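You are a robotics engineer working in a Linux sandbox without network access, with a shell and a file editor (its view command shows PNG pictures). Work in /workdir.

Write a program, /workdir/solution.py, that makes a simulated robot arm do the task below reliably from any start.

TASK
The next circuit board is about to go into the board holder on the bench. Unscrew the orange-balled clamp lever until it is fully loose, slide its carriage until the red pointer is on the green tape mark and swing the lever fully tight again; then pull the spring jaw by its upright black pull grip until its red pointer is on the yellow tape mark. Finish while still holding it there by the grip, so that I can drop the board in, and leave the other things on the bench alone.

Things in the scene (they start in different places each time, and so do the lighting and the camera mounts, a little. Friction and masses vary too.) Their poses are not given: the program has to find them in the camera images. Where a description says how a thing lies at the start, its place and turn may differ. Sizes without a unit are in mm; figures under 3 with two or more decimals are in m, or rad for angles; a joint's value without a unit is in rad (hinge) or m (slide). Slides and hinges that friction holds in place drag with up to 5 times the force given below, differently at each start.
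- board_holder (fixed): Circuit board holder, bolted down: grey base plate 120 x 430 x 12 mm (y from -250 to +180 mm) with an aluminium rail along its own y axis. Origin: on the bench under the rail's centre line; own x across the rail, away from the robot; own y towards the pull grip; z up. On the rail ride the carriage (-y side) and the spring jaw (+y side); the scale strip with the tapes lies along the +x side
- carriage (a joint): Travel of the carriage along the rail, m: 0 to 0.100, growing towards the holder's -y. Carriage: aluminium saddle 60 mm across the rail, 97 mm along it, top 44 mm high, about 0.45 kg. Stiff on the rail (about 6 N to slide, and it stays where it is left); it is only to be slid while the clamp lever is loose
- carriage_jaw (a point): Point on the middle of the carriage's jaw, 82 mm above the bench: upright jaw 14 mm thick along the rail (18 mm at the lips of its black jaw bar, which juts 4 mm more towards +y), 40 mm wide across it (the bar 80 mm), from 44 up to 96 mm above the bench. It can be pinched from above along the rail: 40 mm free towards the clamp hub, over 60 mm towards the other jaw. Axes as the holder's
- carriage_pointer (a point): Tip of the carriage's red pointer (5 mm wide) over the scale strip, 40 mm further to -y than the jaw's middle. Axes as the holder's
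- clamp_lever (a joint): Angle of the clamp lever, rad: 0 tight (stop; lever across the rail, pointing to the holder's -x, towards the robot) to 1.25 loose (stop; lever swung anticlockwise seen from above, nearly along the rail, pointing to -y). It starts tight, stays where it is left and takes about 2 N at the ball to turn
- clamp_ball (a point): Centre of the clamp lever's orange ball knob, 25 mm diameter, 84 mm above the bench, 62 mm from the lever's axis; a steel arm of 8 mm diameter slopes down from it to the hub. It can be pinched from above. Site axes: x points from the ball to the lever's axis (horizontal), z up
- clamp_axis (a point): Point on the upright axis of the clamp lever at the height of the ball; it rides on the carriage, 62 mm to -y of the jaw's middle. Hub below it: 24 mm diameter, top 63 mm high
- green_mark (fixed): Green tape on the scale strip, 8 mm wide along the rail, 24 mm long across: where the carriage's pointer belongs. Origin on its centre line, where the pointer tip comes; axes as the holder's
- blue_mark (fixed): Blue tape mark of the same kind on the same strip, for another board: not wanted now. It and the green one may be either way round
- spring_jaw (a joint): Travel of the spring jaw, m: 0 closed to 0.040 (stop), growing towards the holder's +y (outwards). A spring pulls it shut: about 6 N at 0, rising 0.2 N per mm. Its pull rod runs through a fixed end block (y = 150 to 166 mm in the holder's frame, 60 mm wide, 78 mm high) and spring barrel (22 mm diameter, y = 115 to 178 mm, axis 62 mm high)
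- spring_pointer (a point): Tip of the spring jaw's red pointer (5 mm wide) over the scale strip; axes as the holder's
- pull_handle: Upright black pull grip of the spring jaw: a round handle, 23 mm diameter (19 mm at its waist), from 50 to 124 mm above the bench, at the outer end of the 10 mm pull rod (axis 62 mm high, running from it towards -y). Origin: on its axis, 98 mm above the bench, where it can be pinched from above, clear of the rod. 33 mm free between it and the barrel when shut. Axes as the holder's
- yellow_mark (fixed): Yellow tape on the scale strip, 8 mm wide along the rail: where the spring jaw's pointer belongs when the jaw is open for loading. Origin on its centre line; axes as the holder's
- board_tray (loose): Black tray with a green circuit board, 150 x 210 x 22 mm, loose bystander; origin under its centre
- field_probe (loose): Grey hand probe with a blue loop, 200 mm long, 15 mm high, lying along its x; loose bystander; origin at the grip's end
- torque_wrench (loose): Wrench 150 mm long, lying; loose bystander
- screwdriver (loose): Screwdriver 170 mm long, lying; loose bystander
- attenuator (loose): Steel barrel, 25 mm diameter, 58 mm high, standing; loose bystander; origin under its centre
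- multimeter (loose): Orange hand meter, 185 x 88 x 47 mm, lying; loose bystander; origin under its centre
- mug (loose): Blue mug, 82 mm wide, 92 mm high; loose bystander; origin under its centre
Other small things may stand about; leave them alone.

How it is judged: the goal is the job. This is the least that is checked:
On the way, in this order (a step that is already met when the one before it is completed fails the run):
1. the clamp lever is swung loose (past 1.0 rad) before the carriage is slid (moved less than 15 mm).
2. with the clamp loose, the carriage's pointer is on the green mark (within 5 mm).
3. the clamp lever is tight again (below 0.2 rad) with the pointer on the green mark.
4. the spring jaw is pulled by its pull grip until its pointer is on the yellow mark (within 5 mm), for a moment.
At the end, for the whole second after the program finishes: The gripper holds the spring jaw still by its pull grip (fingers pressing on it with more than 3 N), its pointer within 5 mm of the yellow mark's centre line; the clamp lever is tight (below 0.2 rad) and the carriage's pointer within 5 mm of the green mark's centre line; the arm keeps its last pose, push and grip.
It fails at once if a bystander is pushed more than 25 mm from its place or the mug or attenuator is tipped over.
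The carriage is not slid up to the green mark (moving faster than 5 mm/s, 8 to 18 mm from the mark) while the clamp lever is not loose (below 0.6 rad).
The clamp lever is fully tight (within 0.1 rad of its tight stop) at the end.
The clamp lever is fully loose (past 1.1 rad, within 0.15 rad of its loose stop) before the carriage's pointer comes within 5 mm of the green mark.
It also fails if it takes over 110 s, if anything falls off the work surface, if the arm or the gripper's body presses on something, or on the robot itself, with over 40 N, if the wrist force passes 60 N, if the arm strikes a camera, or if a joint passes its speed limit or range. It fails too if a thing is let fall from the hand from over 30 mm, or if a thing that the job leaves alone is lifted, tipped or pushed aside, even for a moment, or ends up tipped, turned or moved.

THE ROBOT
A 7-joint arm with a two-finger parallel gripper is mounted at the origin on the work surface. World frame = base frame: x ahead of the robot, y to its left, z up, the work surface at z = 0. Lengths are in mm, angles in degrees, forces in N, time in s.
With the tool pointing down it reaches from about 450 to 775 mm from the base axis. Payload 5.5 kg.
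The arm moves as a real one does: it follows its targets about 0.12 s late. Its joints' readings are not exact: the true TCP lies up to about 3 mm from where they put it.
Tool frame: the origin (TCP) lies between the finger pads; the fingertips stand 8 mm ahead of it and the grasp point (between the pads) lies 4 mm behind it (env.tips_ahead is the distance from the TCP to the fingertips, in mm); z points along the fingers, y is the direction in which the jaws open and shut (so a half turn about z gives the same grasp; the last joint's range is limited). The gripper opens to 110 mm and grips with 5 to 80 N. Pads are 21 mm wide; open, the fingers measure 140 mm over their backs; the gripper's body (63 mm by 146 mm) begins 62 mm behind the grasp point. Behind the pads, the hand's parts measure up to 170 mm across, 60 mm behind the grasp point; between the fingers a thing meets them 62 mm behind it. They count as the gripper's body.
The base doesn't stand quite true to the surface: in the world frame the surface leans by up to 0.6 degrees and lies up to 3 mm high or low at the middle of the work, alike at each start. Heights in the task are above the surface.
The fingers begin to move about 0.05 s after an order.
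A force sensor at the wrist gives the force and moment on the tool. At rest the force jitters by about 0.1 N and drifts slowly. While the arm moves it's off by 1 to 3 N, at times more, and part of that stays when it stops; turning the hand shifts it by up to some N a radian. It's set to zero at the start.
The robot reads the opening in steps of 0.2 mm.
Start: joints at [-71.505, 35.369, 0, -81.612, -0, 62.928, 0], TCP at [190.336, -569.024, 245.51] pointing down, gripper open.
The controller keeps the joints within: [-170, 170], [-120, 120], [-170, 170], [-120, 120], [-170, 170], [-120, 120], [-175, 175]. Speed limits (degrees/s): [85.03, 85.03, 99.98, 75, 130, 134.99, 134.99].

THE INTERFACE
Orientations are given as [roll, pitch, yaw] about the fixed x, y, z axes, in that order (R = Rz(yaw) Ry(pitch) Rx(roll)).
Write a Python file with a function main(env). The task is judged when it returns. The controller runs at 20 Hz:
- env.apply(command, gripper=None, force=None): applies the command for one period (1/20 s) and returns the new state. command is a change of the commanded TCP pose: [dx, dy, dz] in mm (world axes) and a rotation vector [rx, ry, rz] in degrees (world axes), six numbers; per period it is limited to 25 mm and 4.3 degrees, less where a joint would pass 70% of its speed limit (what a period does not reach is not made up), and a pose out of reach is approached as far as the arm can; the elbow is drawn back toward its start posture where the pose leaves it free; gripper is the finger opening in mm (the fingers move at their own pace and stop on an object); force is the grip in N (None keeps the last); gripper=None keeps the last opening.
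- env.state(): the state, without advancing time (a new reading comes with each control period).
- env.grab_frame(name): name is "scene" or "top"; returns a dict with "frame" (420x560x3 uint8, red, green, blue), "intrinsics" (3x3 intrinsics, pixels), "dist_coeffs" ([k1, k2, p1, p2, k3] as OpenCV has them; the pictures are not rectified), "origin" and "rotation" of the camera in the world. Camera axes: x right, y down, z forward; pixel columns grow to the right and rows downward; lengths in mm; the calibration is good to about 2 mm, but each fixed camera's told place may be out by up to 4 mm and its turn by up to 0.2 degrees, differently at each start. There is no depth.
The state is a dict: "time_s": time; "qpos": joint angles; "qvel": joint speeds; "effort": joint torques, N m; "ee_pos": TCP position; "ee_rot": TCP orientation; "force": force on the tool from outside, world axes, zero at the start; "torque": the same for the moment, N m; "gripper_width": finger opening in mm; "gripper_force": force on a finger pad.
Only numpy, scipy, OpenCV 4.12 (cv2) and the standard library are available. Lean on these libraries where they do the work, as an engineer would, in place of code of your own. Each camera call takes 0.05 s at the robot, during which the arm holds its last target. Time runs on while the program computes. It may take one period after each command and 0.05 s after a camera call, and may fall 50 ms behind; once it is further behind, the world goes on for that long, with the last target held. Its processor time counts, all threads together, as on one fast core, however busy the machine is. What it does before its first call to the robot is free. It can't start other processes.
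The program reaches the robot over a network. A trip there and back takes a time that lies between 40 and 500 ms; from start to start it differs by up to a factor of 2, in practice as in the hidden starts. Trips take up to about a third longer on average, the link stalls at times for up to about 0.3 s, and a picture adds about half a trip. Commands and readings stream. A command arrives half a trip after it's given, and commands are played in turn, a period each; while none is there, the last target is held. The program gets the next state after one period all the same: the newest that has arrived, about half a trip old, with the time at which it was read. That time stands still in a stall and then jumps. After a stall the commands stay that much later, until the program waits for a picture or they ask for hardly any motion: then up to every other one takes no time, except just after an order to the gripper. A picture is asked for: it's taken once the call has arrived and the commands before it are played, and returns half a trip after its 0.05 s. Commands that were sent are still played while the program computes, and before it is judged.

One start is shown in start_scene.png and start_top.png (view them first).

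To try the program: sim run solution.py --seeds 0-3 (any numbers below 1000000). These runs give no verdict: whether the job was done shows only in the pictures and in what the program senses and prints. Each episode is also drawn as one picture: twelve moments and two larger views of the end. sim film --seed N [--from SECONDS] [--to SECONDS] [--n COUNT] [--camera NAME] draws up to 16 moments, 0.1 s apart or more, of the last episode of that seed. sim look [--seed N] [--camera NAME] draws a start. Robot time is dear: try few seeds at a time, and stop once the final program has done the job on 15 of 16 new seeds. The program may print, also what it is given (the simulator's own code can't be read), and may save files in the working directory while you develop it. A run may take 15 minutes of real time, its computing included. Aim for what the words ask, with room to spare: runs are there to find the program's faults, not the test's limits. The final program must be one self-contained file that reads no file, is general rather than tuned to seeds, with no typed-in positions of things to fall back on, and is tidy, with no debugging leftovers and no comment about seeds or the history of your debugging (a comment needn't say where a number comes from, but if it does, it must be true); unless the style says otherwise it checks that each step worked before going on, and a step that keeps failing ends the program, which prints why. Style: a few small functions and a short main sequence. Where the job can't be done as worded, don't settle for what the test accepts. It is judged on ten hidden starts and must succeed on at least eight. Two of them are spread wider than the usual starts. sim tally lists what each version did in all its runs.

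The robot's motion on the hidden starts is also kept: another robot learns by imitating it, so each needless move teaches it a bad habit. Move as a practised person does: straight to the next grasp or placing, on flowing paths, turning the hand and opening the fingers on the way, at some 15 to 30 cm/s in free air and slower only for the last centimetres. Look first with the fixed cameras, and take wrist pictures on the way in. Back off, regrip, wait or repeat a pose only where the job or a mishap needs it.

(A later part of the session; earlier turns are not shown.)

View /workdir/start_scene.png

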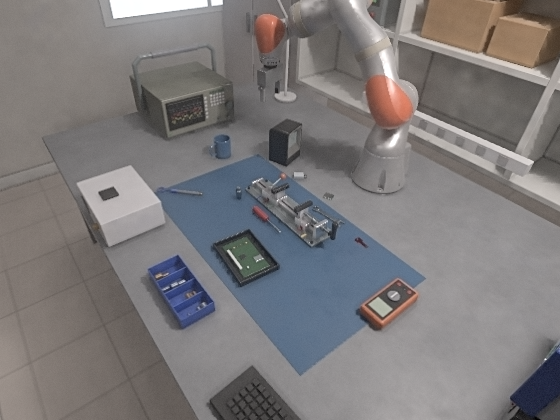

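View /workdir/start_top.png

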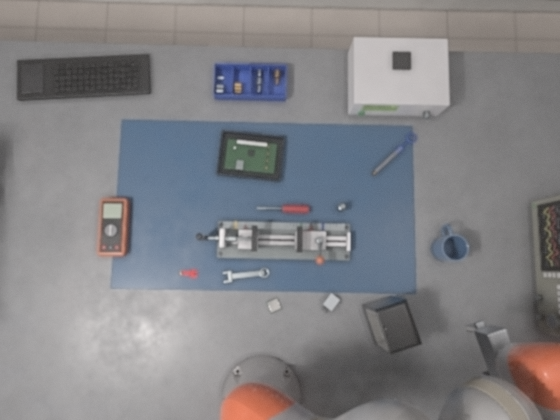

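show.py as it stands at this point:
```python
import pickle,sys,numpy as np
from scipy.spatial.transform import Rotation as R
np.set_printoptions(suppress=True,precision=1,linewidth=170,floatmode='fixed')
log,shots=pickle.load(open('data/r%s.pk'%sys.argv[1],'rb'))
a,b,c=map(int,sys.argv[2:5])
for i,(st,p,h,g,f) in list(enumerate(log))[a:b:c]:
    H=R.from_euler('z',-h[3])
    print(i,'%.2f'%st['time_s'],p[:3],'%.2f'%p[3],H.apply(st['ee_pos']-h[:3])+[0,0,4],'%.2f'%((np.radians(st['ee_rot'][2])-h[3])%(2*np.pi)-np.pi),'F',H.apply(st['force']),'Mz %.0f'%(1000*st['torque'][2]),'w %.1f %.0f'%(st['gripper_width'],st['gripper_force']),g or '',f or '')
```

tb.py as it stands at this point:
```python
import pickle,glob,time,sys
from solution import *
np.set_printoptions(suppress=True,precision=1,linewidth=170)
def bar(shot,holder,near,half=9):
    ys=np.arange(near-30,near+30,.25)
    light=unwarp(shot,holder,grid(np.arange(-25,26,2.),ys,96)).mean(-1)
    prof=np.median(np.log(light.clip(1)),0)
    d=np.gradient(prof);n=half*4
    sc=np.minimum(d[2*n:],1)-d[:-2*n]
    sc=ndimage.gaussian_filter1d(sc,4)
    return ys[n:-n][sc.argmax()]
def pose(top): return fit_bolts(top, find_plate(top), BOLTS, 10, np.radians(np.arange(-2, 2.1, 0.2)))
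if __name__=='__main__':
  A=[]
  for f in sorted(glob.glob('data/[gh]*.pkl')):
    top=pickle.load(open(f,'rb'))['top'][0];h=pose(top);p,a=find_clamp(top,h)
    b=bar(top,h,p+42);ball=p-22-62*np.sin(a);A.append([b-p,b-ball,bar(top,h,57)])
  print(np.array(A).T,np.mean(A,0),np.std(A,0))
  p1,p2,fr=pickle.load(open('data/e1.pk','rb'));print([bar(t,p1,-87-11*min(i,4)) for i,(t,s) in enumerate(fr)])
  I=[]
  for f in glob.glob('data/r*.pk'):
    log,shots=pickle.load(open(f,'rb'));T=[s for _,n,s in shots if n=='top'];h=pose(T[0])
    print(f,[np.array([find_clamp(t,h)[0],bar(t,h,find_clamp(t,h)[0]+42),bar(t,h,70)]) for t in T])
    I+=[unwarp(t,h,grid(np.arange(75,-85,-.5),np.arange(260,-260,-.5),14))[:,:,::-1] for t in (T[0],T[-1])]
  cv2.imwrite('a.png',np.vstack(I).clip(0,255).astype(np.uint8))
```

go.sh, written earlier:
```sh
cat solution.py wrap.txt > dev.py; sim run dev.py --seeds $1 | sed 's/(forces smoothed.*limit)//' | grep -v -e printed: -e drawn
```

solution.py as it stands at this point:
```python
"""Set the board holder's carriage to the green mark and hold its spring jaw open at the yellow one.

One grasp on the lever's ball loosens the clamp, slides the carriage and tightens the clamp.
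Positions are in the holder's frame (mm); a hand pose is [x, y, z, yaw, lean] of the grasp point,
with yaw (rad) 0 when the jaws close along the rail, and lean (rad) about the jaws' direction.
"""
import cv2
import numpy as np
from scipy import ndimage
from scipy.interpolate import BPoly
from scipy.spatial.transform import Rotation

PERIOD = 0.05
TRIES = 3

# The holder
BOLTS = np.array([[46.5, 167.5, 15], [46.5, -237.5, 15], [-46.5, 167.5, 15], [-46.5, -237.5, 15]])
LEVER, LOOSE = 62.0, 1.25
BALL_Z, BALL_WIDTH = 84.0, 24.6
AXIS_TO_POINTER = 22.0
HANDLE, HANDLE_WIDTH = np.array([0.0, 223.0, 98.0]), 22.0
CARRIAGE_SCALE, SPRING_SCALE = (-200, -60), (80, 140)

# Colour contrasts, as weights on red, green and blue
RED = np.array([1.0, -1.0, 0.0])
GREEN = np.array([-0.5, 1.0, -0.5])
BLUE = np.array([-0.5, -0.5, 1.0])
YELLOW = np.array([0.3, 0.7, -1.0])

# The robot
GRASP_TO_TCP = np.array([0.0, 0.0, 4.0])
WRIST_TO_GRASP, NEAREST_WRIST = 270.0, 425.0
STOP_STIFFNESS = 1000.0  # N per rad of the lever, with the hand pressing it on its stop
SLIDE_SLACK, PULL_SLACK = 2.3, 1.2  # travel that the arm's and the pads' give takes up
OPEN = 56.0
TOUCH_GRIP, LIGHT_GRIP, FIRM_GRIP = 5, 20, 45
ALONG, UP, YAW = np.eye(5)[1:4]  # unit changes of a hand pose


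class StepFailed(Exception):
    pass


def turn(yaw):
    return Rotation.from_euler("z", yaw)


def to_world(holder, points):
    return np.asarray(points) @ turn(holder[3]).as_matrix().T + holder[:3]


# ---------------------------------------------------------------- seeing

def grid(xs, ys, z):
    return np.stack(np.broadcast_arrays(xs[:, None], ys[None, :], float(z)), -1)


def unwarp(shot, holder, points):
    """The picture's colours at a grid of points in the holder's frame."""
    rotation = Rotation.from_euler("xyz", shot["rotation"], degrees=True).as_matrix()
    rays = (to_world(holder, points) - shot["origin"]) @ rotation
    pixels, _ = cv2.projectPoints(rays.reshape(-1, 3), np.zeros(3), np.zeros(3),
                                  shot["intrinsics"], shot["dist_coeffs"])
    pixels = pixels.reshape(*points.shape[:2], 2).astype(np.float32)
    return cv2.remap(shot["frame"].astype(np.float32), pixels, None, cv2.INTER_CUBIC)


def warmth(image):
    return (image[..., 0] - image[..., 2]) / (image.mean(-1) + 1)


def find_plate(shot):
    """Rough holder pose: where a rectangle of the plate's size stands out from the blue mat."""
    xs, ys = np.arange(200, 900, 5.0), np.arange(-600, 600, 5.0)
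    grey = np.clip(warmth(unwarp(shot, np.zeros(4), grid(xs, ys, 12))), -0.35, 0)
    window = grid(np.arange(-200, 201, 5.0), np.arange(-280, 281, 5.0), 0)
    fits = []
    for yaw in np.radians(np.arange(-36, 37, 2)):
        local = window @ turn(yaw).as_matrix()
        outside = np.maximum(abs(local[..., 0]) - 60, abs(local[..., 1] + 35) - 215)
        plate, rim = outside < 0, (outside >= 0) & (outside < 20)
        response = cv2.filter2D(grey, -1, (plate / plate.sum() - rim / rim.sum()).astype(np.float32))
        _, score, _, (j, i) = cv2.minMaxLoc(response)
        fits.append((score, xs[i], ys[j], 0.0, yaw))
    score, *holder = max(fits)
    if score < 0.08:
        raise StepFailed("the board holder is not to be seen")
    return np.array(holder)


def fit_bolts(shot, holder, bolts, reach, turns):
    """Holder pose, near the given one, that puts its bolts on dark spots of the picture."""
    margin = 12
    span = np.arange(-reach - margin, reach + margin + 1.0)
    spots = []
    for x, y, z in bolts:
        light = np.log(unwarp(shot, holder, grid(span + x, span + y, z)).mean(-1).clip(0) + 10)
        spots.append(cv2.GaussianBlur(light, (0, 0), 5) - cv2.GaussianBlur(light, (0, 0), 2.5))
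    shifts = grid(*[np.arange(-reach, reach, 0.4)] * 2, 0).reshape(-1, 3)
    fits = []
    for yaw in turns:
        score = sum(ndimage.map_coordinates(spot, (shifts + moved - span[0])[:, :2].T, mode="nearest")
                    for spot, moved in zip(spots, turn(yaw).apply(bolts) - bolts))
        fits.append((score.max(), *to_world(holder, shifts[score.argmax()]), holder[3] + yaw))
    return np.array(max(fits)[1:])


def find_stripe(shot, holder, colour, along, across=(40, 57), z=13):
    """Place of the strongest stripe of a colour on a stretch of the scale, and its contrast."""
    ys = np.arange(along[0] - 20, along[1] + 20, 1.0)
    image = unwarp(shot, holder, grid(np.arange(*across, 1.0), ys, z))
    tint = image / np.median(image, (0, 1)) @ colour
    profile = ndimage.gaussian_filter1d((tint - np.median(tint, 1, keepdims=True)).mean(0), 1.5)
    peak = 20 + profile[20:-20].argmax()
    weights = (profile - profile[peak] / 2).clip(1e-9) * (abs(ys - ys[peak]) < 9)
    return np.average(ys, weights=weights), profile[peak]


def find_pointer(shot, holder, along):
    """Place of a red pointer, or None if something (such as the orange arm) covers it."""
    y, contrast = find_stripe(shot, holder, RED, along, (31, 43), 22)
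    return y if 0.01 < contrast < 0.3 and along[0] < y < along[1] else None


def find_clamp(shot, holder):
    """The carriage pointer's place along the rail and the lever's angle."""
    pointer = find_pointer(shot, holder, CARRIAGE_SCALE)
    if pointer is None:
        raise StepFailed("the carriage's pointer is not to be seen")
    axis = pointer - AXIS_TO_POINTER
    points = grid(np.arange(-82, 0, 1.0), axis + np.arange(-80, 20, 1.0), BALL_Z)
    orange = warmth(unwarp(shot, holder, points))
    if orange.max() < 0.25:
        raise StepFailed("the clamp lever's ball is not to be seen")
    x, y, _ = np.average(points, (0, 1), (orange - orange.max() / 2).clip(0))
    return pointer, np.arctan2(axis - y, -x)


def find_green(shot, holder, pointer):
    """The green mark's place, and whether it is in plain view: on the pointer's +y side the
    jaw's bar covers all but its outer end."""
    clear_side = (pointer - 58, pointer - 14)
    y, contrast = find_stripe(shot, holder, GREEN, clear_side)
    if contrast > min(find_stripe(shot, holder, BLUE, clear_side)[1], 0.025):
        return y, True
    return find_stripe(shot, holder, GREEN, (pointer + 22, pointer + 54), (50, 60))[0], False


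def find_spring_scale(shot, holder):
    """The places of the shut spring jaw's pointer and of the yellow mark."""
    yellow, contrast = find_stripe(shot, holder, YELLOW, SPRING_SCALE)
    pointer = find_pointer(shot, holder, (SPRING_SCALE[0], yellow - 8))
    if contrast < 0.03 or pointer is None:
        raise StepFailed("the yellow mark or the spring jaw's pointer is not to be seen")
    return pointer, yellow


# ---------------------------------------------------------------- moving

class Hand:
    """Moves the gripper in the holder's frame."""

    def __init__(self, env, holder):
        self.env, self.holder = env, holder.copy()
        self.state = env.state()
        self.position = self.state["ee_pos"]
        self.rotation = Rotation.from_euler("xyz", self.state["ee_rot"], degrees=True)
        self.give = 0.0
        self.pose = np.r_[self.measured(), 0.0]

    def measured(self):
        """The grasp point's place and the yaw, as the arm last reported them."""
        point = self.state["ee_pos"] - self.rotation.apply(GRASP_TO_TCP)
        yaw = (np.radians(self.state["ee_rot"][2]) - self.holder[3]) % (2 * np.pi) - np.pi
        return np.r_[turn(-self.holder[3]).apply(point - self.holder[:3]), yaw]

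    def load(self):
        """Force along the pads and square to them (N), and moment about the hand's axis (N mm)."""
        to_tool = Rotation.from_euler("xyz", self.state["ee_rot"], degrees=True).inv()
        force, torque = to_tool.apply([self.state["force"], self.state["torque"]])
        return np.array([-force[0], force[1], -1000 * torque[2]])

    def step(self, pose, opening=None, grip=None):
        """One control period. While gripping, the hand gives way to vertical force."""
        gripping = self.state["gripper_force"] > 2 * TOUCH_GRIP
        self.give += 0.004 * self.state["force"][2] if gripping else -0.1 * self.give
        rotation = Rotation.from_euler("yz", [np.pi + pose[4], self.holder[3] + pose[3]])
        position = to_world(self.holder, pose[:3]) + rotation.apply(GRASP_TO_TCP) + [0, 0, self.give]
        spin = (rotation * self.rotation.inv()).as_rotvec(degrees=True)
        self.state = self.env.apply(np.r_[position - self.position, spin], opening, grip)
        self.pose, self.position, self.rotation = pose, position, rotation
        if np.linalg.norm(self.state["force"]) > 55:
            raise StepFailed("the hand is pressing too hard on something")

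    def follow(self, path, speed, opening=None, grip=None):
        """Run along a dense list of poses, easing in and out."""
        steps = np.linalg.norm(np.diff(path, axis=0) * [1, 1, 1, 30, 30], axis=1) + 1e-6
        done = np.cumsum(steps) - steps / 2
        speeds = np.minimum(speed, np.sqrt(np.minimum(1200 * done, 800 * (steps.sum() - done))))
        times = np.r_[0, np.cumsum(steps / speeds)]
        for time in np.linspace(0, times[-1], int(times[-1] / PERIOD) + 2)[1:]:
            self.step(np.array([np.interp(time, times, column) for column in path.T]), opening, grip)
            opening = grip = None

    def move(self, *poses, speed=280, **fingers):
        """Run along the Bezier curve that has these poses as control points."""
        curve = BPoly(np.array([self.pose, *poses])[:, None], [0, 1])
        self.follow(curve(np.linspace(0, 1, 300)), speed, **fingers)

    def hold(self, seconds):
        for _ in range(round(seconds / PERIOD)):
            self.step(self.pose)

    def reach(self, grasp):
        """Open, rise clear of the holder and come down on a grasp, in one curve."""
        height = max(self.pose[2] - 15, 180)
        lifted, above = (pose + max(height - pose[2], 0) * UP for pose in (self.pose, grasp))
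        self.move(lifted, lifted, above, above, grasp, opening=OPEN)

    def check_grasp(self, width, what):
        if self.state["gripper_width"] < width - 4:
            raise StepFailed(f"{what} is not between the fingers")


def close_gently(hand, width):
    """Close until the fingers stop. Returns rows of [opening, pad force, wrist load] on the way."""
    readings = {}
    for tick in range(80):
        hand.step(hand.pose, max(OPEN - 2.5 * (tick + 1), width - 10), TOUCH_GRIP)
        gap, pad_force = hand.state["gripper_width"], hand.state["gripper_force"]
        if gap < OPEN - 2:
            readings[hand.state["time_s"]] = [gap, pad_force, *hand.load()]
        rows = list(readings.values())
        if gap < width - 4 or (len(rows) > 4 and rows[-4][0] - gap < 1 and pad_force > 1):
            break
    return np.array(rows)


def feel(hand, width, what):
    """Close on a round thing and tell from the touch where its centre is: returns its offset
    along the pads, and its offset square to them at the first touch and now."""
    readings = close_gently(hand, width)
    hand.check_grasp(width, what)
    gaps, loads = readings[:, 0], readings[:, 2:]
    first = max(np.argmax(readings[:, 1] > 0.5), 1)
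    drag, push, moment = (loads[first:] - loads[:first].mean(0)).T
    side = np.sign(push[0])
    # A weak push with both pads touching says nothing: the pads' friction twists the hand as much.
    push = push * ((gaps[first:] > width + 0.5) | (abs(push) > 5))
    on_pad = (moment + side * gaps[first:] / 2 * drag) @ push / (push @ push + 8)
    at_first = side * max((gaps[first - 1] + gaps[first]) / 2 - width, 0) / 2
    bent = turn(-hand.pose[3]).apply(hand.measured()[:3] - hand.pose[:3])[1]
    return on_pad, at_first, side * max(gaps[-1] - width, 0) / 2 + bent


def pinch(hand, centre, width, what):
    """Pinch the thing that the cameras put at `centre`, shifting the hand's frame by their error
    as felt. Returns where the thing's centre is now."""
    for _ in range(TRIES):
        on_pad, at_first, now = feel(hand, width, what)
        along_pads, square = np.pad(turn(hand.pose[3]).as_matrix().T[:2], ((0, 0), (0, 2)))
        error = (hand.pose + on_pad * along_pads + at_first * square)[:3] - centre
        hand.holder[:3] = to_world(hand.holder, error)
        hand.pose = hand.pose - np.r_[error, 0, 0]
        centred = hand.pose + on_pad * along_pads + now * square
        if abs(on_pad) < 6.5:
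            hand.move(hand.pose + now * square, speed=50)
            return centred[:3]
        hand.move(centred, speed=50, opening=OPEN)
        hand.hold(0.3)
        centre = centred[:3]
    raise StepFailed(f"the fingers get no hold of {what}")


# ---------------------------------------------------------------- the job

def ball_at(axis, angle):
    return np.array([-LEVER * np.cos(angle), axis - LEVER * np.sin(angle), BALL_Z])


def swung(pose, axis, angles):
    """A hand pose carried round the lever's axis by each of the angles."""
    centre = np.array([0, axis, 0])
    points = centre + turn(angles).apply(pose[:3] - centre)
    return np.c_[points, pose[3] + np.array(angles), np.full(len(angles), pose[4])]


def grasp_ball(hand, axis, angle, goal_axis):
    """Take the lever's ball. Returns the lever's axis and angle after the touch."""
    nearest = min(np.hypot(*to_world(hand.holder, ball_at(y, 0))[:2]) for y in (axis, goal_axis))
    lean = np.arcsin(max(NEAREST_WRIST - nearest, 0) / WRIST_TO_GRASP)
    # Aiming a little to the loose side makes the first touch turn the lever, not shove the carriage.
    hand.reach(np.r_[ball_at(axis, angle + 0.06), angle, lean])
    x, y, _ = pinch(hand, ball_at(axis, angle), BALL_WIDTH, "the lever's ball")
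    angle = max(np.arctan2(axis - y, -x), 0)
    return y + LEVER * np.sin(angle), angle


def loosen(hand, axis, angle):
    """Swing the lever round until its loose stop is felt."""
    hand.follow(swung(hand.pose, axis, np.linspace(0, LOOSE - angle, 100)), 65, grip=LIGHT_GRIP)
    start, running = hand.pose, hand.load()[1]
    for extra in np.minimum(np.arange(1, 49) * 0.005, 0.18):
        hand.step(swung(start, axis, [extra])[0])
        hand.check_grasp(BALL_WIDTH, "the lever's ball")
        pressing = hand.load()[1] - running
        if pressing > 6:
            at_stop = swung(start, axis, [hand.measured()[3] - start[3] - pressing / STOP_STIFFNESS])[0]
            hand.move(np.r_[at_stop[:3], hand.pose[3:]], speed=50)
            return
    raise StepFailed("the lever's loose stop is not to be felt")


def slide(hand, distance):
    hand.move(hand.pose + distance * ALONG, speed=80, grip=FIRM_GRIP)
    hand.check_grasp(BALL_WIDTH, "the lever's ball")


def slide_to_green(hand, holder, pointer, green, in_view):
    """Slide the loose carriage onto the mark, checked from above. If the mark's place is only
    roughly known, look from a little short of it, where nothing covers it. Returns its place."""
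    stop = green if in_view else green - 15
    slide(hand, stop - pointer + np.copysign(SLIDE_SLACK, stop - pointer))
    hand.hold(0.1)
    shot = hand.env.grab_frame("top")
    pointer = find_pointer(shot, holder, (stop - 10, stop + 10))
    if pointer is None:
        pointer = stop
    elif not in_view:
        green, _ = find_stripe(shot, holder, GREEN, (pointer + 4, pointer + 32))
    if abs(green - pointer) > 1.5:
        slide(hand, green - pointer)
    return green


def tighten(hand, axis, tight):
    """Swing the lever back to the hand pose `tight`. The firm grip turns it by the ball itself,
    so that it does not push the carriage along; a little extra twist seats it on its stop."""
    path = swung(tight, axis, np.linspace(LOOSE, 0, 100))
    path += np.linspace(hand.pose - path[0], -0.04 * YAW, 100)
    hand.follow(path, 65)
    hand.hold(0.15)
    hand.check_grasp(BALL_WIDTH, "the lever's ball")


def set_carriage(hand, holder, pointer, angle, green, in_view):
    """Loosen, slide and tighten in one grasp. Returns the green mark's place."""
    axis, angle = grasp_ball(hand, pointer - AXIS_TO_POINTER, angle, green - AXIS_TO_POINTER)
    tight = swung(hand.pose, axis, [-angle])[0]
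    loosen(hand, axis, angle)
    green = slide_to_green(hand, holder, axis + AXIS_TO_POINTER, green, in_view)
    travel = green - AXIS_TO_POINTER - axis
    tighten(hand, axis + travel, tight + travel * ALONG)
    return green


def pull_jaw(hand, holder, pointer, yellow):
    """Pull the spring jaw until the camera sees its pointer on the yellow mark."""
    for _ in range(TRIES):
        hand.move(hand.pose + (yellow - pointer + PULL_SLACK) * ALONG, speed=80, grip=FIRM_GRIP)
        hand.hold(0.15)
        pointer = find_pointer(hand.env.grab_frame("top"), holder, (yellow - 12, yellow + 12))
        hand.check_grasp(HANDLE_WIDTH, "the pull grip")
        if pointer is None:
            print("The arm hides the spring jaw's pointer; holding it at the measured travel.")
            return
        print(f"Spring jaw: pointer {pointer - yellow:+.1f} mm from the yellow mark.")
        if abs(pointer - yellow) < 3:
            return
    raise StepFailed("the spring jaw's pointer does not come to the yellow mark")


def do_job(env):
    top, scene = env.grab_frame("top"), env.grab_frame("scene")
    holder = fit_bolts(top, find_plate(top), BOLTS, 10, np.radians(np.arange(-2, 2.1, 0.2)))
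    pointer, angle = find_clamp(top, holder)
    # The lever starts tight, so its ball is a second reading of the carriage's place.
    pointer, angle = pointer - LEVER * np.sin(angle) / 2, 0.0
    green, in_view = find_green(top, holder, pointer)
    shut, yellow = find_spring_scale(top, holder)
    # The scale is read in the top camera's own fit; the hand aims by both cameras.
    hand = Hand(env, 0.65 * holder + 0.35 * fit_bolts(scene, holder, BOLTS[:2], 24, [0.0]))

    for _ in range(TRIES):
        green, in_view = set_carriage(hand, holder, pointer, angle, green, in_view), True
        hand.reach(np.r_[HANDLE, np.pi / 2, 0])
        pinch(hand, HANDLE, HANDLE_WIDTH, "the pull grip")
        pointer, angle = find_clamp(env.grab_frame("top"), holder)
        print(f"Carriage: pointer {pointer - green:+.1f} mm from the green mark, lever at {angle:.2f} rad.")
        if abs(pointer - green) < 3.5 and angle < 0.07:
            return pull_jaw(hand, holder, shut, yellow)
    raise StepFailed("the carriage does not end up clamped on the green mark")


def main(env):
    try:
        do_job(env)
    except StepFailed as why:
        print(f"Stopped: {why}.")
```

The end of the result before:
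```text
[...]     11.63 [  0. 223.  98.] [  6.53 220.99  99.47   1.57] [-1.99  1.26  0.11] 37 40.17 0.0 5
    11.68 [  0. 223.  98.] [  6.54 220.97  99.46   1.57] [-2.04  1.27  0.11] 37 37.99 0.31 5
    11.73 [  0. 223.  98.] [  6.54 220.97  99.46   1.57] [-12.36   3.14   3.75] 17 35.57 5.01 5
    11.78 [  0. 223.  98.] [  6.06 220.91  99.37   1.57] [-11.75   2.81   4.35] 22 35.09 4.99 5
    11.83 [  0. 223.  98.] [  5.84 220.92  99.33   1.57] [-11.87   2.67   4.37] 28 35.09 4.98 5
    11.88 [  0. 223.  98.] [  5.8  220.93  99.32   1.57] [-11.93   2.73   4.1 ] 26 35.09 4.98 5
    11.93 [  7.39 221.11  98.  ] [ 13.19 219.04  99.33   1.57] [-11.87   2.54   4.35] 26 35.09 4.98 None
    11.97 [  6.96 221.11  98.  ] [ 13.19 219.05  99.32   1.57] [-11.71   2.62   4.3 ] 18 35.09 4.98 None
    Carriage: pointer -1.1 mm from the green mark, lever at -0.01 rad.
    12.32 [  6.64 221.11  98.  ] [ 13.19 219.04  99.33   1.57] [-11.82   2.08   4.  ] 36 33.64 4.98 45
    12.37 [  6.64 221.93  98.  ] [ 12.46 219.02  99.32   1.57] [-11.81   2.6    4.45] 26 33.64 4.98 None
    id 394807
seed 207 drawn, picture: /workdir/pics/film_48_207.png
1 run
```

```bash
cd /workdir; sed 's/if 10.3<st/if len(s.log)%4==0 and 10.4>st/; s/h.pose\[:3\],h.measured(),.*$/h.pose,h.measured(),st["qpos"],round(np.hypot(*st["ee_pos"][:2])))/' wrap2.txt > wrap3.txt; cat solution.py wrap.txt wrap3.txt > dev2.py; ls data/r394807.pk; python3 - <<'E'
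import pickle,numpy as np
from scipy.spatial.transform import Rotation as R
np.set_printoptions(suppress=True,precision=1,linewidth=170)
log,shots=pickle.load(open('/workdir/data/r394807.pk','rb'))
print(log[0][2])
for i,(st,p,h,g,f) in list(enumerate(log))[40:200:4]:
    print(i,p[:3],'%.2f %.3f'%(p[3],p[4]),R.from_euler('z',-h[3]).apply(st['ee_pos']-h[:3])+[0,0,4],st['qpos'],round(np.hypot(*st['ee_pos'][:2])))
E
```

```text
data/r394807.pk
[420.1 -59.5   0.    0.1]
40 [ -61.9 -158.8  106.1] -0.00 0.000 [ -63.6 -162.1  142.3] [ -44.5   27.8   15.5 -116.3  -11.9   37.4  -23.9] 430
44 [ -61.9 -158.7   87.6] -0.00 0.000 [ -62.  -159.   107.8] [ -42.2   32.    13.4 -116.8  -13.1   32.6  -23. ] 429
48 [ -61.9 -158.7   84. ] 0.00 0.000 [ -61.9 -158.7   89.3] [ -41.1   34.3   12.1 -116.9  -13.6   30.1  -22.6] 429
52 [ -61.9 -158.7   84. ] 0.00 0.000 [ -61.9 -158.7   84.2] [ -40.6   34.9   11.5 -116.9  -13.4   29.4  -22.8] 429
56 [ -61.9 -158.7   84. ] 0.00 0.000 [ -61.9 -158.7   84. ] [ -40.6   35.    11.4 -116.9  -13.4   29.3  -22.8] 429
60 [ -61.9 -158.7   84. ] 0.00 0.000 [ -62.1 -158.2   83.9] [ -40.5   35.    11.5 -116.9  -13.4   29.4  -22.8] 429
64 [ -61.9 -158.7   84. ] 0.00 0.000 [ -62.4 -158.2   83.9] [ -40.6   35.    11.4 -116.9  -13.4   29.4  -22.8] 429
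68 [ -68.3 -160.2   84. ] 0.00 0.000 [ -68.9 -160.3   83.9] [ -40.6   35.    11.4 -116.9  -13.4   29.4  -22.8] 429
72 [ -67.  -169.7   84. ] 0.14 0.000 [ -68.9 -160.4   83.9] [ -40.6   35.    11.5 -116.9  -13.4   29.4  -23.2] 429
76 [ -63.4 -181.    84. ] 0.31 0.000 [ -67.7 -168.9   83.9] [ -42.5   35.6   12.9 -115.9  -15.    30.2  -30.1] 435
80 [ -58.  -191.5   84. ] 0.49 0.000 [ -64.5 -179.7   84. ] [ -45.    36.5   15.  -114.5  -17.2   31.3  -38.6] 443
84 [ -50.9 -200.9   84. ] 0.66 0.000 [ -59.1 -190.8   84.1] [ -47.2   37.6   17.  -112.6  -19.4   32.7  -48. ] 454
88 [ -42.3 -209.    84. ] 0.83 0.000 [ -52.1 -200.3   84.2] [ -49.    38.8   18.9 -110.7  -21.3   34.1  -56.9] 466
92 [ -32.4 -215.4   84. ] 1.00 0.000 [ -43.5 -208.5   84.3] [ -50.4   40.    20.7 -108.7  -23.1   35.6  -65.7] 478
96 [ -23.  -219.6   84. ] 1.15 0.000 [ -33.6 -215.1   84.4] [ -51.    41.2   22.  -106.6  -24.4   37.   -74.8] 489
100 [ -21.2 -220.2   84. ] 1.18 0.000 [ -24.6 -219.2   84.4] [ -51.2   42.1   22.8 -105.   -25.    38.1  -82.4] 499
104 [ -19.9 -220.6   84. ] 1.20 0.000 [ -22.4 -220.    84.4] [ -50.4   42.2   22.  -104.5  -24.1   38.1  -85.3] 501
108 [ -20.9 -220.3   84. ] 1.21 0.000 [ -21.9 -220.2   84.3] [ -49.5   42.1   20.9 -104.3  -22.9   38.1  -87.4] 502
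112 [ -21.3 -226.8   84. ] 1.21 0.000 [ -22.2 -220.    84.4] [ -48.8   41.8   19.8 -104.4  -21.7   37.8  -88.9] 501
116 [ -21.3 -242.3   84. ] 1.21 0.000 [ -22.4 -225.4   84.4] [ -48.4   41.8   18.7 -103.9  -20.4   37.8  -90.6] 505
120 [ -21.3 -250.2   84. ] 1.21 0.000 [ -22.4 -240.6   84.4] [ -48.7   42.4   17.5 -102.2  -19.1   38.5  -93.2] 514
124 [ -24.8 -248.9   84. ] 1.16 0.000 [ -22.3 -249.3   84.5] [ -48.1   42.6   15.9 -101.2  -17.2   38.7  -95.5] 520
128 [ -35.1 -243.4   84. ] 0.98 0.000 [ -25.4 -248.1   84.6] [ -47.2   42.1   14.4 -101.9  -15.7   38.   -93. ] 516
132 [ -44.4 -236.3   84. ] 0.80 0.000 [ -35.1 -243.3   84.6] [ -45.3   40.9   11.2 -103.8  -12.4   36.6  -86.4] 506
136 [ -52.5 -227.8   84. ] 0.62 0.000 [ -44.8 -236.4   84.5] [ -43.    39.7    8.  -105.9   -9.    35.2  -78.9] 494
140 [ -59.1 -218.1   84. ] 0.44 0.000 [ -53.4 -227.6   84.4] [ -40.5   38.5    5.  -108.    -5.6   33.8  -70.8] 482
144 [ -64.  -207.5   84. ] 0.27 0.000 [ -59.9 -218.2   84.3] [ -38.1   37.6    2.3 -109.8   -2.7   32.8  -63.1] 471
148 [ -67.2 -196.2   84. ] 0.09 0.000 [ -65.1 -206.9   84.2] [ -35.3   36.7   -0.4 -111.7    0.4   31.7  -54.4] 460
152 [ -68.5 -184.9   84. ] -0.08 0.000 [ -68.1 -195.4   84.1] [ -32.4   36.    -2.9 -113.3    3.3   30.9  -45.9] 450
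156 [ -68.5 -182.2   84. ] -0.12 0.000 [ -69.1 -184.5   84.1] [ -29.5   35.6   -5.1 -114.6    5.9   30.3  -37.8] 443
160 [ -68.5 -182.2   92.6] -0.12 0.000 [ -68.7 -182.8   84.3] [ -28.8   35.4   -5.6 -114.8    6.4   30.   -35.4] 442
164 [ -67.9 -178.6  123.7] -0.11 0.000 [ -68.6 -182.1   94.1] [ -28.8   34.2   -5.6 -114.9    6.1   31.3  -34.9] 442
168 [ -61.7 -141.9  156.6] 0.05 0.000 [ -67.6 -176.8  124.8] [ -28.1   30.1   -5.6 -115.     4.9   35.1  -34.6] 439
172 [-52.8 -89.4 168.1] 0.26 0.000 [ -61.  -140.6  155.7] [ -25.2   24.9   -3.6 -116.9    2.5   38.3  -36.8] 425
176 [-43.8 -35.8 172.8] 0.49 0.000 [-52.6 -91.  167.6] [ -21.5   21.9   -0.2 -119.1    0.2   39.   -40. ] 408
180 [-34.7  17.9 174.4] 0.71 0.000 [-39.2 -36.7 173.6] [ -17.2   20.5    3.9 -119.9   -2.1   39.8  -43.4] 401
184 [-25.6  71.7 173.7] 0.94 0.000 [-27.6  16.3 175.8] [ -12.9   20.3    7.9 -119.9   -4.3   40.3  -46.6] 400
188 [-16.5 125.3 170.2] 1.16 0.000 [-19.   67.5 175.1] [  -8.3   21.    11.2 -119.4   -6.2   40.5  -49.7] 404
192 [ -7.6 178.  161.3] 1.38 0.000 [-10.3 119.3 171.9] [  -3.5   22.6   14.2 -117.9   -8.5   40.7  -52.9] 414
196 [ -1.3 215.1 140. ] 1.54 0.000 [ -1.7 169.5 163.8] [   1.2   25.4   16.8 -115.6  -11.1   40.8  -56.2] 430
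```

```bash
cd /workdir; cp solution.py v_prev.py; python3 - <<'E'
s=open('solution.py').read()
def rep(a,b):
    global s
    assert s.count(a)==1,a
    s=s.replace(a,b)
rep("WRIST_TO_GRASP, NEAREST_WRIST = 270.0, 425.0","WRIST_TO_GRASP = 270.0\nNEAREST_WRIST, FARTHEST_WRIST = 425.0, 750.0  # from the base axis")
a=s.index("    def move(self");b=s.index("    def hold(")
s=s[:a]+'''    def move(self, pose, speed=50, **fingers):
        self.follow(np.linspace(self.pose, pose, 100), speed, **fingers)

'''+s[b:]
rep('''        """Open, rise clear of the holder and come down on a grasp, in one curve."""''','''        """Open, rise clear of the holder and come down on a grasp, in one curve that bows
        outwards where the wrist would pass too near the base."""''')
rep('''        self.move(lifted, lifted, above, above, grasp, opening=OPEN)
''','''        controls = np.array([self.pose, lifted, lifted, above, above, grasp])
        path = BPoly(controls[:, None], [0, 1])(np.linspace(0, 1, 300))
        wrists = path[:, :3] + Rotation.from_euler("yz", path[:, [4, 3]]).apply([0, 0, WRIST_TO_GRASP])
        wrists = to_world(self.holder, wrists) * [1, 1, 0]
        radii = np.linalg.norm(wrists, axis=1, keepdims=True)
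        nearest = min(NEAREST_WRIST, radii[0, 0], radii[-1, 0])
        path[:, :3] += turn(-self.holder[3]).apply(wrists * (nearest / radii - 1).clip(0))
        self.follow(path, 280, opening=OPEN)

    def lean_for(self, *points):
        """The lean that keeps the wrist within reach at these points; mostly none."""
        radii = np.linalg.norm(to_world(self.holder, points)[:, :2], axis=1)
        shift = max(NEAREST_WRIST - radii.min(), 0) - max(radii.max() - FARTHEST_WRIST, 0)
        return np.arcsin(shift / WRIST_TO_GRASP)

    def rebase(self, point):
        """Go on from where the arm came to rest: it does not make up what a command fell short by."""
        self.position = self.position + turn(self.holder[3]).apply(point - self.pose[:3])
        self.pose = np.r_[point, self.pose[3:]]
''')
rep('''Returns rows of [opening, pad force, wrist load] on the way."""''','''Returns rows of [opening, pad force, load, place]."""''')
rep("[gap, pad_force, *hand.load()]","[gap, pad_force, *hand.load(), *hand.measured()[:3]]")
rep("    gaps, loads = readings[:, 0], readings[:, 2:]\n","    gaps, loads, places = readings[:, 0], readings[:, 2:5], readings[:, 5:]\n")
rep("    drag, push, moment =","    hand.rebase(places[first - 1])\n    drag, push, moment =")
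rep("apply(hand.measured()[:3] - hand.pose[:3])[1]","apply(places[-1] - places[first - 1])[1]")
s=s.replace(", speed=50)",")").replace("centred, speed=50, opening","centred, opening")
a=s.index("    nearest = min(np.hypot");b=s.index("    # Aiming a little")
s=s[:a]+"    lean = hand.lean_for(ball_at(axis, 0), ball_at(goal_axis, 0))\n"+s[b:]
rep('''        hand.reach(np.r_[HANDLE, np.pi / 2, 0])
        pinch(hand, HANDLE, HANDLE_WIDTH, "the pull grip")
''','''        opened = grasp_handle(hand, yellow - shut)
''')
rep("pull_jaw(hand, holder, shut, yellow)\n    raise","pull_jaw(hand, holder, shut + opened, yellow)\n    raise")
rep('''def pull_jaw''','''def grasp_handle(hand, travel):
    """Take the pull grip. Returns how far the touch has already opened the jaw."""
    hand.reach(np.r_[HANDLE, 0, hand.lean_for(HANDLE, HANDLE + [0, travel, 0])])
    return max(pinch(hand, HANDLE, HANDLE_WIDTH, "the pull grip")[1] - HANDLE[1], 0)


def pull_jaw''')
rep("def move(self, pose, speed=50","def move(self, pose, speed=50")
open('solution.py','w').write(s)
E
grep -n "move(" solution.py; sh go.sh 207;  sh go.sh 205; sh go.sh 203
```

```text
206:    def move(self, pose, speed=50, **fingers):
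286:            hand.move(hand.pose + now * square)
288:        hand.move(centred, opening=OPEN)
327:            hand.move(np.r_[at_stop[:3], hand.pose[3:]])
333:    hand.move(hand.pose + distance * ALONG, speed=80, grip=FIRM_GRIP)
384:        hand.move(hand.pose + (yellow - pointer + PULL_SLACK) * ALONG, speed=80, grip=FIRM_GRIP)
seed 207: ran (14.76 s, 0.09 s of it while the program computed)
  peaks : {'wrist_N': 26.84, 'joint_speed': 0.43}
    Carriage: pointer -1.2 mm from the green mark, lever at -0.01 rad.
    Spring jaw: pointer -0.5 mm from the yellow mark.
    id 394807
1 run
seed 205: ran (15.36 s, 0.1 s of it while the program computed)
  peaks : {'wrist_N': 28.04, 'joint_speed': 0.38}
    Carriage: pointer -2.5 mm from the green mark, lever at -0.03 rad.
    Spring jaw: pointer -0.5 mm from the yellow mark.
    id 390775
1 run
seed 203: ran (15.34 s, 0.09 s of it while the program computed)
  peaks : {'wrist_N': 24.7, 'joint_speed': 0.4}
    Carriage: pointer +2.6 mm from the green mark, lever at 0.04 rad.
    Spring jaw: pointer -0.7 mm from the yellow mark.
    id 399298
1 run
```

```bash
cd /workdir; python3 show.py 399298 100 185 4; python3 show.py 399298 200 300 3; python3 - <<'E'
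from tb import *
I=[]
for k in (399298,390775,394807):
    log,shots=pickle.load(open('data/r%d.pk'%k,'rb'));T=[s for _,n,s in shots if n=='top'];h=pose(T[0])
    print(k,max(abs(l[0]['qpos'][3]) for l in log),[find_pointer(t,h,(-180,-75)) for t in T],find_green(T[0],h,find_clamp(T[0],h)[0]),find_clamp(T[0],h))
    G=grid(np.arange(70,-80,-.4),np.r_[np.arange(140,70,-.4),np.arange(-40,-215,-.4)],14)
    row=[unwarp(t,h,G)[:,:,::-1] for t in (T[0],T[1],T[-1])];row=np.hstack(row);g=row.mean(-1,keepdims=True);I.append(g+2*(row-g))
cv2.imwrite('a.png',np.vstack(I).clip(0,255).astype(np.uint8))
E
```

View /workdir/a.png

```text
100 5.69 [ -19.9 -200.3   84.0] 1.24 [ -32.1 -195.4   84.4] 1.02 F [-6.7 -7.5  5.5] Mz -304 w 24.0 20  
104 5.89 [ -18.2 -200.8   84.0] 1.26 [ -22.4 -200.5   84.5] 1.20 F [-3.6 -9.9  3.8] Mz -279 w 24.0 20  
108 6.09 [ -17.1 -201.2   84.0] 1.28 [ -19.1 -201.7   84.6] 1.26 F [-3.3 -9.5  2.1] Mz -287 w 24.0 20  
112 6.29 [ -15.9 -201.5   84.0] 1.30 [ -18.0 -202.0   84.6] 1.28 F [-7.7 -7.5  3.0] Mz -273 w 24.0 20  
116 6.49 [ -17.0 -201.2   84.0] 1.31 [ -17.6 -201.9   84.4] 1.30 F [-17.0  -2.0   6.9] Mz -156 w 24.2 20  
120 6.69 [ -17.4 -195.3   84.0] 1.31 [ -17.7 -201.8   84.4] 1.31 F [-13.4  -3.4   5.8] Mz -303 w 23.7 45  
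124 6.89 [ -17.4 -185.5   84.0] 1.31 [ -18.1 -198.6   84.6] 1.31 F [ -3.1 -12.3  -5.0] Mz -341 w 23.7 45  
128 7.42 [ -17.4 -184.0   84.0] 1.31 [ -18.0 -185.9   84.6] 1.31 F [ -1.1 -10.4  -5.7] Mz -337 w 23.7 45  
132 7.62 [ -17.4 -170.8   84.0] 1.31 [ -18.0 -185.3   84.6] 1.31 F [ -0.7 -12.3  -5.6] Mz -338 w 23.7 45  
136 7.83 [ -18.5 -165.8   84.0] 1.29 [ -18.0 -174.7   84.5] 1.31 F [ -2.1 -11.5  -5.0] Mz -361 w 23.7 45  
140 8.03 [ -28.3 -161.8   84.0] 1.11 [ -18.5 -167.1   84.5] 1.30 F [  6.7 -10.9  -8.8] Mz 135 w 23.7 45  
144 8.22 [ -37.7 -156.0   84.0] 0.91 [ -26.4 -163.6   84.4] 1.15 F [ 2.1 -9.6 -6.5] Mz 313 w 23.7 45  
148 8.43 [ -45.8 -148.5   84.0] 0.71 [ -35.9 -157.8   84.2] 0.96 F [-0.2 -3.4 -3.5] Mz 524 w 23.7 45  
152 8.63 [ -52.4 -139.6   84.0] 0.51 [ -43.9 -150.6   84.1] 0.77 F [-0.9  2.9 -2.1] Mz 782 w 23.7 45  
156 8.82 [ -57.1 -129.7   84.0] 0.30 [ -50.5 -142.2   84.0] 0.58 F [-1.2  8.5 -2.6] Mz 1039 w 23.7 45  
160 9.03 [ -59.9 -119.0   84.0] 0.10 [ -55.8 -132.5   83.9] 0.38 F [ 1.1  8.1 -4.5] Mz 1020 w 23.7 45  
164 9.22 [ -60.6 -111.6   84.0] -0.04 [ -59.3 -122.1   83.9] 0.18 F [ 1.7  9.2 -6.3] Mz 1095 w 23.7 45  
168 9.43 [ -60.6 -111.6   85.5] -0.04 [ -60.6 -112.6   83.8] -0.00 F [-1.0  8.4 -3.2] Mz 1010 w 23.7 45  
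172 9.62 [ -60.5 -111.2  105.4] -0.04 [ -60.8 -110.9   84.1] -0.04 F [ 0.6 -0.7 -0.7] Mz 14 w 28.6 0  
176 9.82 [-57.9 -96.8 144.6] -0.04 [ -60.7 -111.4   96.5] -0.04 F [ 2.0 -0.4 -2.1] Mz 26 w 55.4 0  
180 10.03 [-49.0 -47.7 165.8] -0.03 [ -59.2 -104.2  131.4] -0.04 F [ 0.5 -3.5  0.8] Mz 32 w 55.9 0  
184 10.23 [-39.3   5.8 172.6] -0.03 [-51.6 -64.3 160.5] -0.03 F [ 2.1 -2.2 -0.0] Mz 33 w 55.9 0  
200 11.03 [ -2.3 210.4 147.8] -0.00 [-13.3 147.7 169.1] -0.01 F [ 0.7 -0.4  0.7] Mz 25 w 55.9 0  
203 11.18 [ -0.2 221.7 125.0] -0.00 [ -6.4 185.8 160.5] -0.00 F [1.2 0.1 1.3] Mz 25 w 55.9 0  
206 11.32 [ -0.0 222.9 107.8] -0.00 [ -1.8 212.3 143.3] -0.00 F [1.0 1.2 0.6] Mz 27 w 55.9 0  
209 11.47 [ -0.0 223.0  99.1] -0.00 [ -0.3 221.5 121.8] 0.00 F [ 1.1  0.6 -1.0] Mz 32 w 55.9 0  
212 11.63 [  0.0 223.0  98.0] 0.00 [ -0.1 222.9 105.7] 0.00 F [ 1.2 -0.1 -0.7] Mz 25 w 55.9 0 48.5 5
215 11.78 [  0.0 223.0  98.0] 0.00 [ -0.1 223.0  98.9] -0.00 F [ 1.1 -0.0 -0.8] Mz 34 w 54.4 0 41.0 5
218 11.93 [  0.0 223.0  98.0] 0.00 [ -0.0 223.0  98.1] -0.00 F [ 1.6 -0.1 -0.1] Mz 20 w 47.9 0 33.5 5
221 12.07 [  0.0 223.0  98.0] 0.00 [ -0.0 223.0  98.0] -0.00 F [ 1.3 -0.4 -0.2] Mz 33 w 40.4 0 26.0 5
224 12.22 [  0.0 223.0  98.0] 0.00 [  0.0 223.0  98.0] -0.00 F [ 1.5 -0.0  0.1] Mz 23 w 32.9 0 18.5 5
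227 12.38 [  0.0 223.0  98.0] 0.00 [  0.0 223.0  98.0] -0.00 F [ 1.1 -0.2  0.2] Mz 32 w 25.2 0 12.0 5
230 12.53 [  0.0 223.0  98.0] 0.00 [ -0.0 223.6  98.0] 0.00 F [ 1.5  6.3 -0.1] Mz 34 w 22.3 5 12.0 5
233 12.68 [ -1.4 222.4  98.0] 0.00 [ -1.4 222.6  98.1] 0.00 F [ 1.5  6.3 -0.1] Mz 35 w 22.3 5  
236 13.18 [ -1.4 226.1  98.0] 0.00 [ -1.4 222.8  98.0] 0.00 F [1.3 0.1 0.1] Mz 27 w 22.3 5  
239 13.32 [ -1.4 237.6  98.0] 0.00 [ -1.4 223.2  98.0] -0.00 F [ 1.3 -8.1 -0.3] Mz 34 w 21.3 45  
242 13.47 [ -1.4 245.3  98.0] 0.00 [ -1.4 229.6  97.9] -0.00 F [ 0.8 -9.5 -0.3] Mz 46 w 21.3 45  
245 13.62 [ -1.4 246.0  98.0] 0.00 [ -1.4 239.9  97.9] -0.00 F [  1.1 -10.1   0.2] Mz 48 w 21.3 45  
399298 91.88587665380444 [np.float64(-121.20316438315224), np.float64(-108.128533758297), np.float64(-87.04350729919787), np.float64(-87.16952973561185)] (np.float64(-92.23526516567536), False) (np.float64(-121.19530512243996), np.float64(0.0186774369560883))
390775 116.42874254990653 [np.float64(-135.8461963201251), np.float64(-172.4015655696897), np.float64(-173.25140715788896), np.float64(-173.31429664172984)] (np.float64(-170.76169888696222), True) (np.float64(-135.85879133679555), np.float64(-0.014135649911234808))
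394807 116.95668713542896 [np.float64(-133.4371342432085), np.float64(-161.70648439224018), np.float64(-161.87851164109918), np.float64(-161.76879222741962)] (np.float64(-160.79241853375362), True) (np.float64(-133.42031402840504), np.float64(-0.01352203069010286))
```

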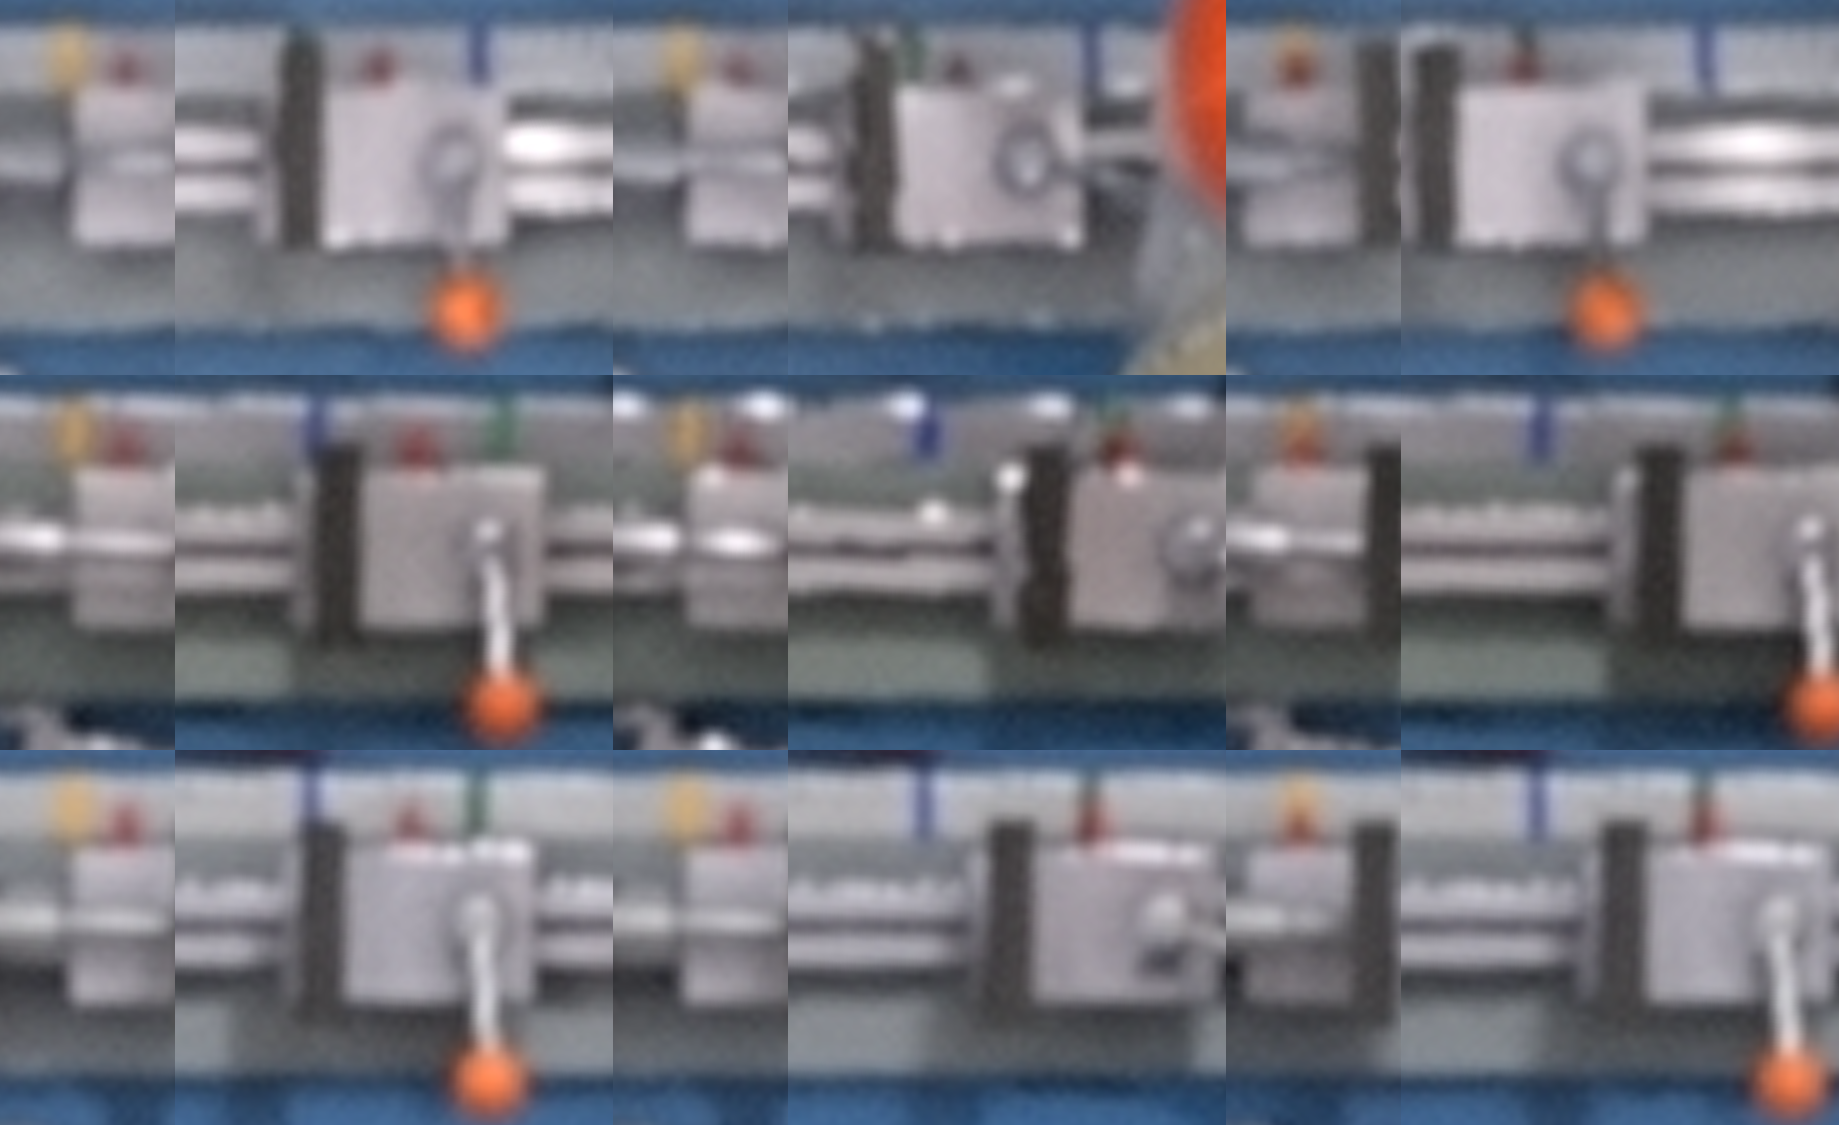

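```bash
cd /workdir; python3 - <<'E'
from tb import *
for f in glob.glob('data/r*.pk'):
    log,shots=pickle.load(open(f,'rb'));T=[s for _,n,s in shots if n=='top'];h=pose(T[0]);p0=find_clamp(T[0],h)[0]
    g,v=find_green(T[0],h,p0);out=[]
    for t in (T[1],T[-1]):
        p=find_pointer(t,h,(-185,-75))
        if p is None: continue
        out+=[p]+[np.array(find_stripe(t,h,GREEN,(p-25,p+45),a))*[1,100] for a in((40,57),(46,58))]
    print(f[5:],round(g,1),v,round(100*find_stripe(T[0],h,GREEN,(p0+22,p0+54),(50,60))[1],1),*[np.round(o,1) for o in out])
E
```

```text
r361937.pk -166.1 True 0.8 -162.7 [-140.5    0.5] [-171.6    0.8] -166.8 [-147.2    0.9] [-148.7    0.8]
r370569.pk -94.2 False 2.8 -93.6 [-69.4   0.8] [-95.1   1.6]
r368745.pk -89.5 False 4.1 -89.5 [-43.2   0.1] [-82.2   0.4]
r390775.pk -170.8 True 0.4 -172.4 [-163.7    1.4] [-167.1    2.5] -173.3 [-165.4    1.8] [-167.6    2.7]
r375803.pk -161.7 True 0.3 -145.0 [-110.5    8.5] [-110.8    8.4] -163.4 [-151.8    0.5] [-155.5    0.9]
r369304.pk -164.9 True 0.5 -166.7 [-147.8    0.5] [-151.6    0.6] -165.9 [-121.9    0.4] [-160.7    0.8]
r359805.pk -173.2 True -0.1 -170.8 [-144.6    0.5] [-129.1    0.4] -173.5 [-153.     0.2] [-127.7    0.2]
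r394807.pk -160.8 True 0.2 -161.7 [-131.2    0.3] [-129.9    0.3] -161.9 [-118.9    0.2] [-151.5    0.3]
r390144.pk -97.3 False 2.0 -92.1 [-104.     0.9] [-101.6    1.3]
r399298.pk -92.2 False 0.8 -87.2 [-55.6   0.4] [-56.8   0.3]
r398324.pk -92.4 False 1.3 -88.5 [-105.     0.6] [-102.7    0.8]
r383620.pk -172.4 True 0.3 -175.0 [-163.9    1.5] [-166.6    2.2] -172.7 [-157.2    0.5] [-164.3    1. ]
r359461.pk -166.5 True 0.5 -164.4 [-191.6    0.3] [-191.1    0.2] -167.3 [-191.4    0.3] [-190.8    0.2]
```

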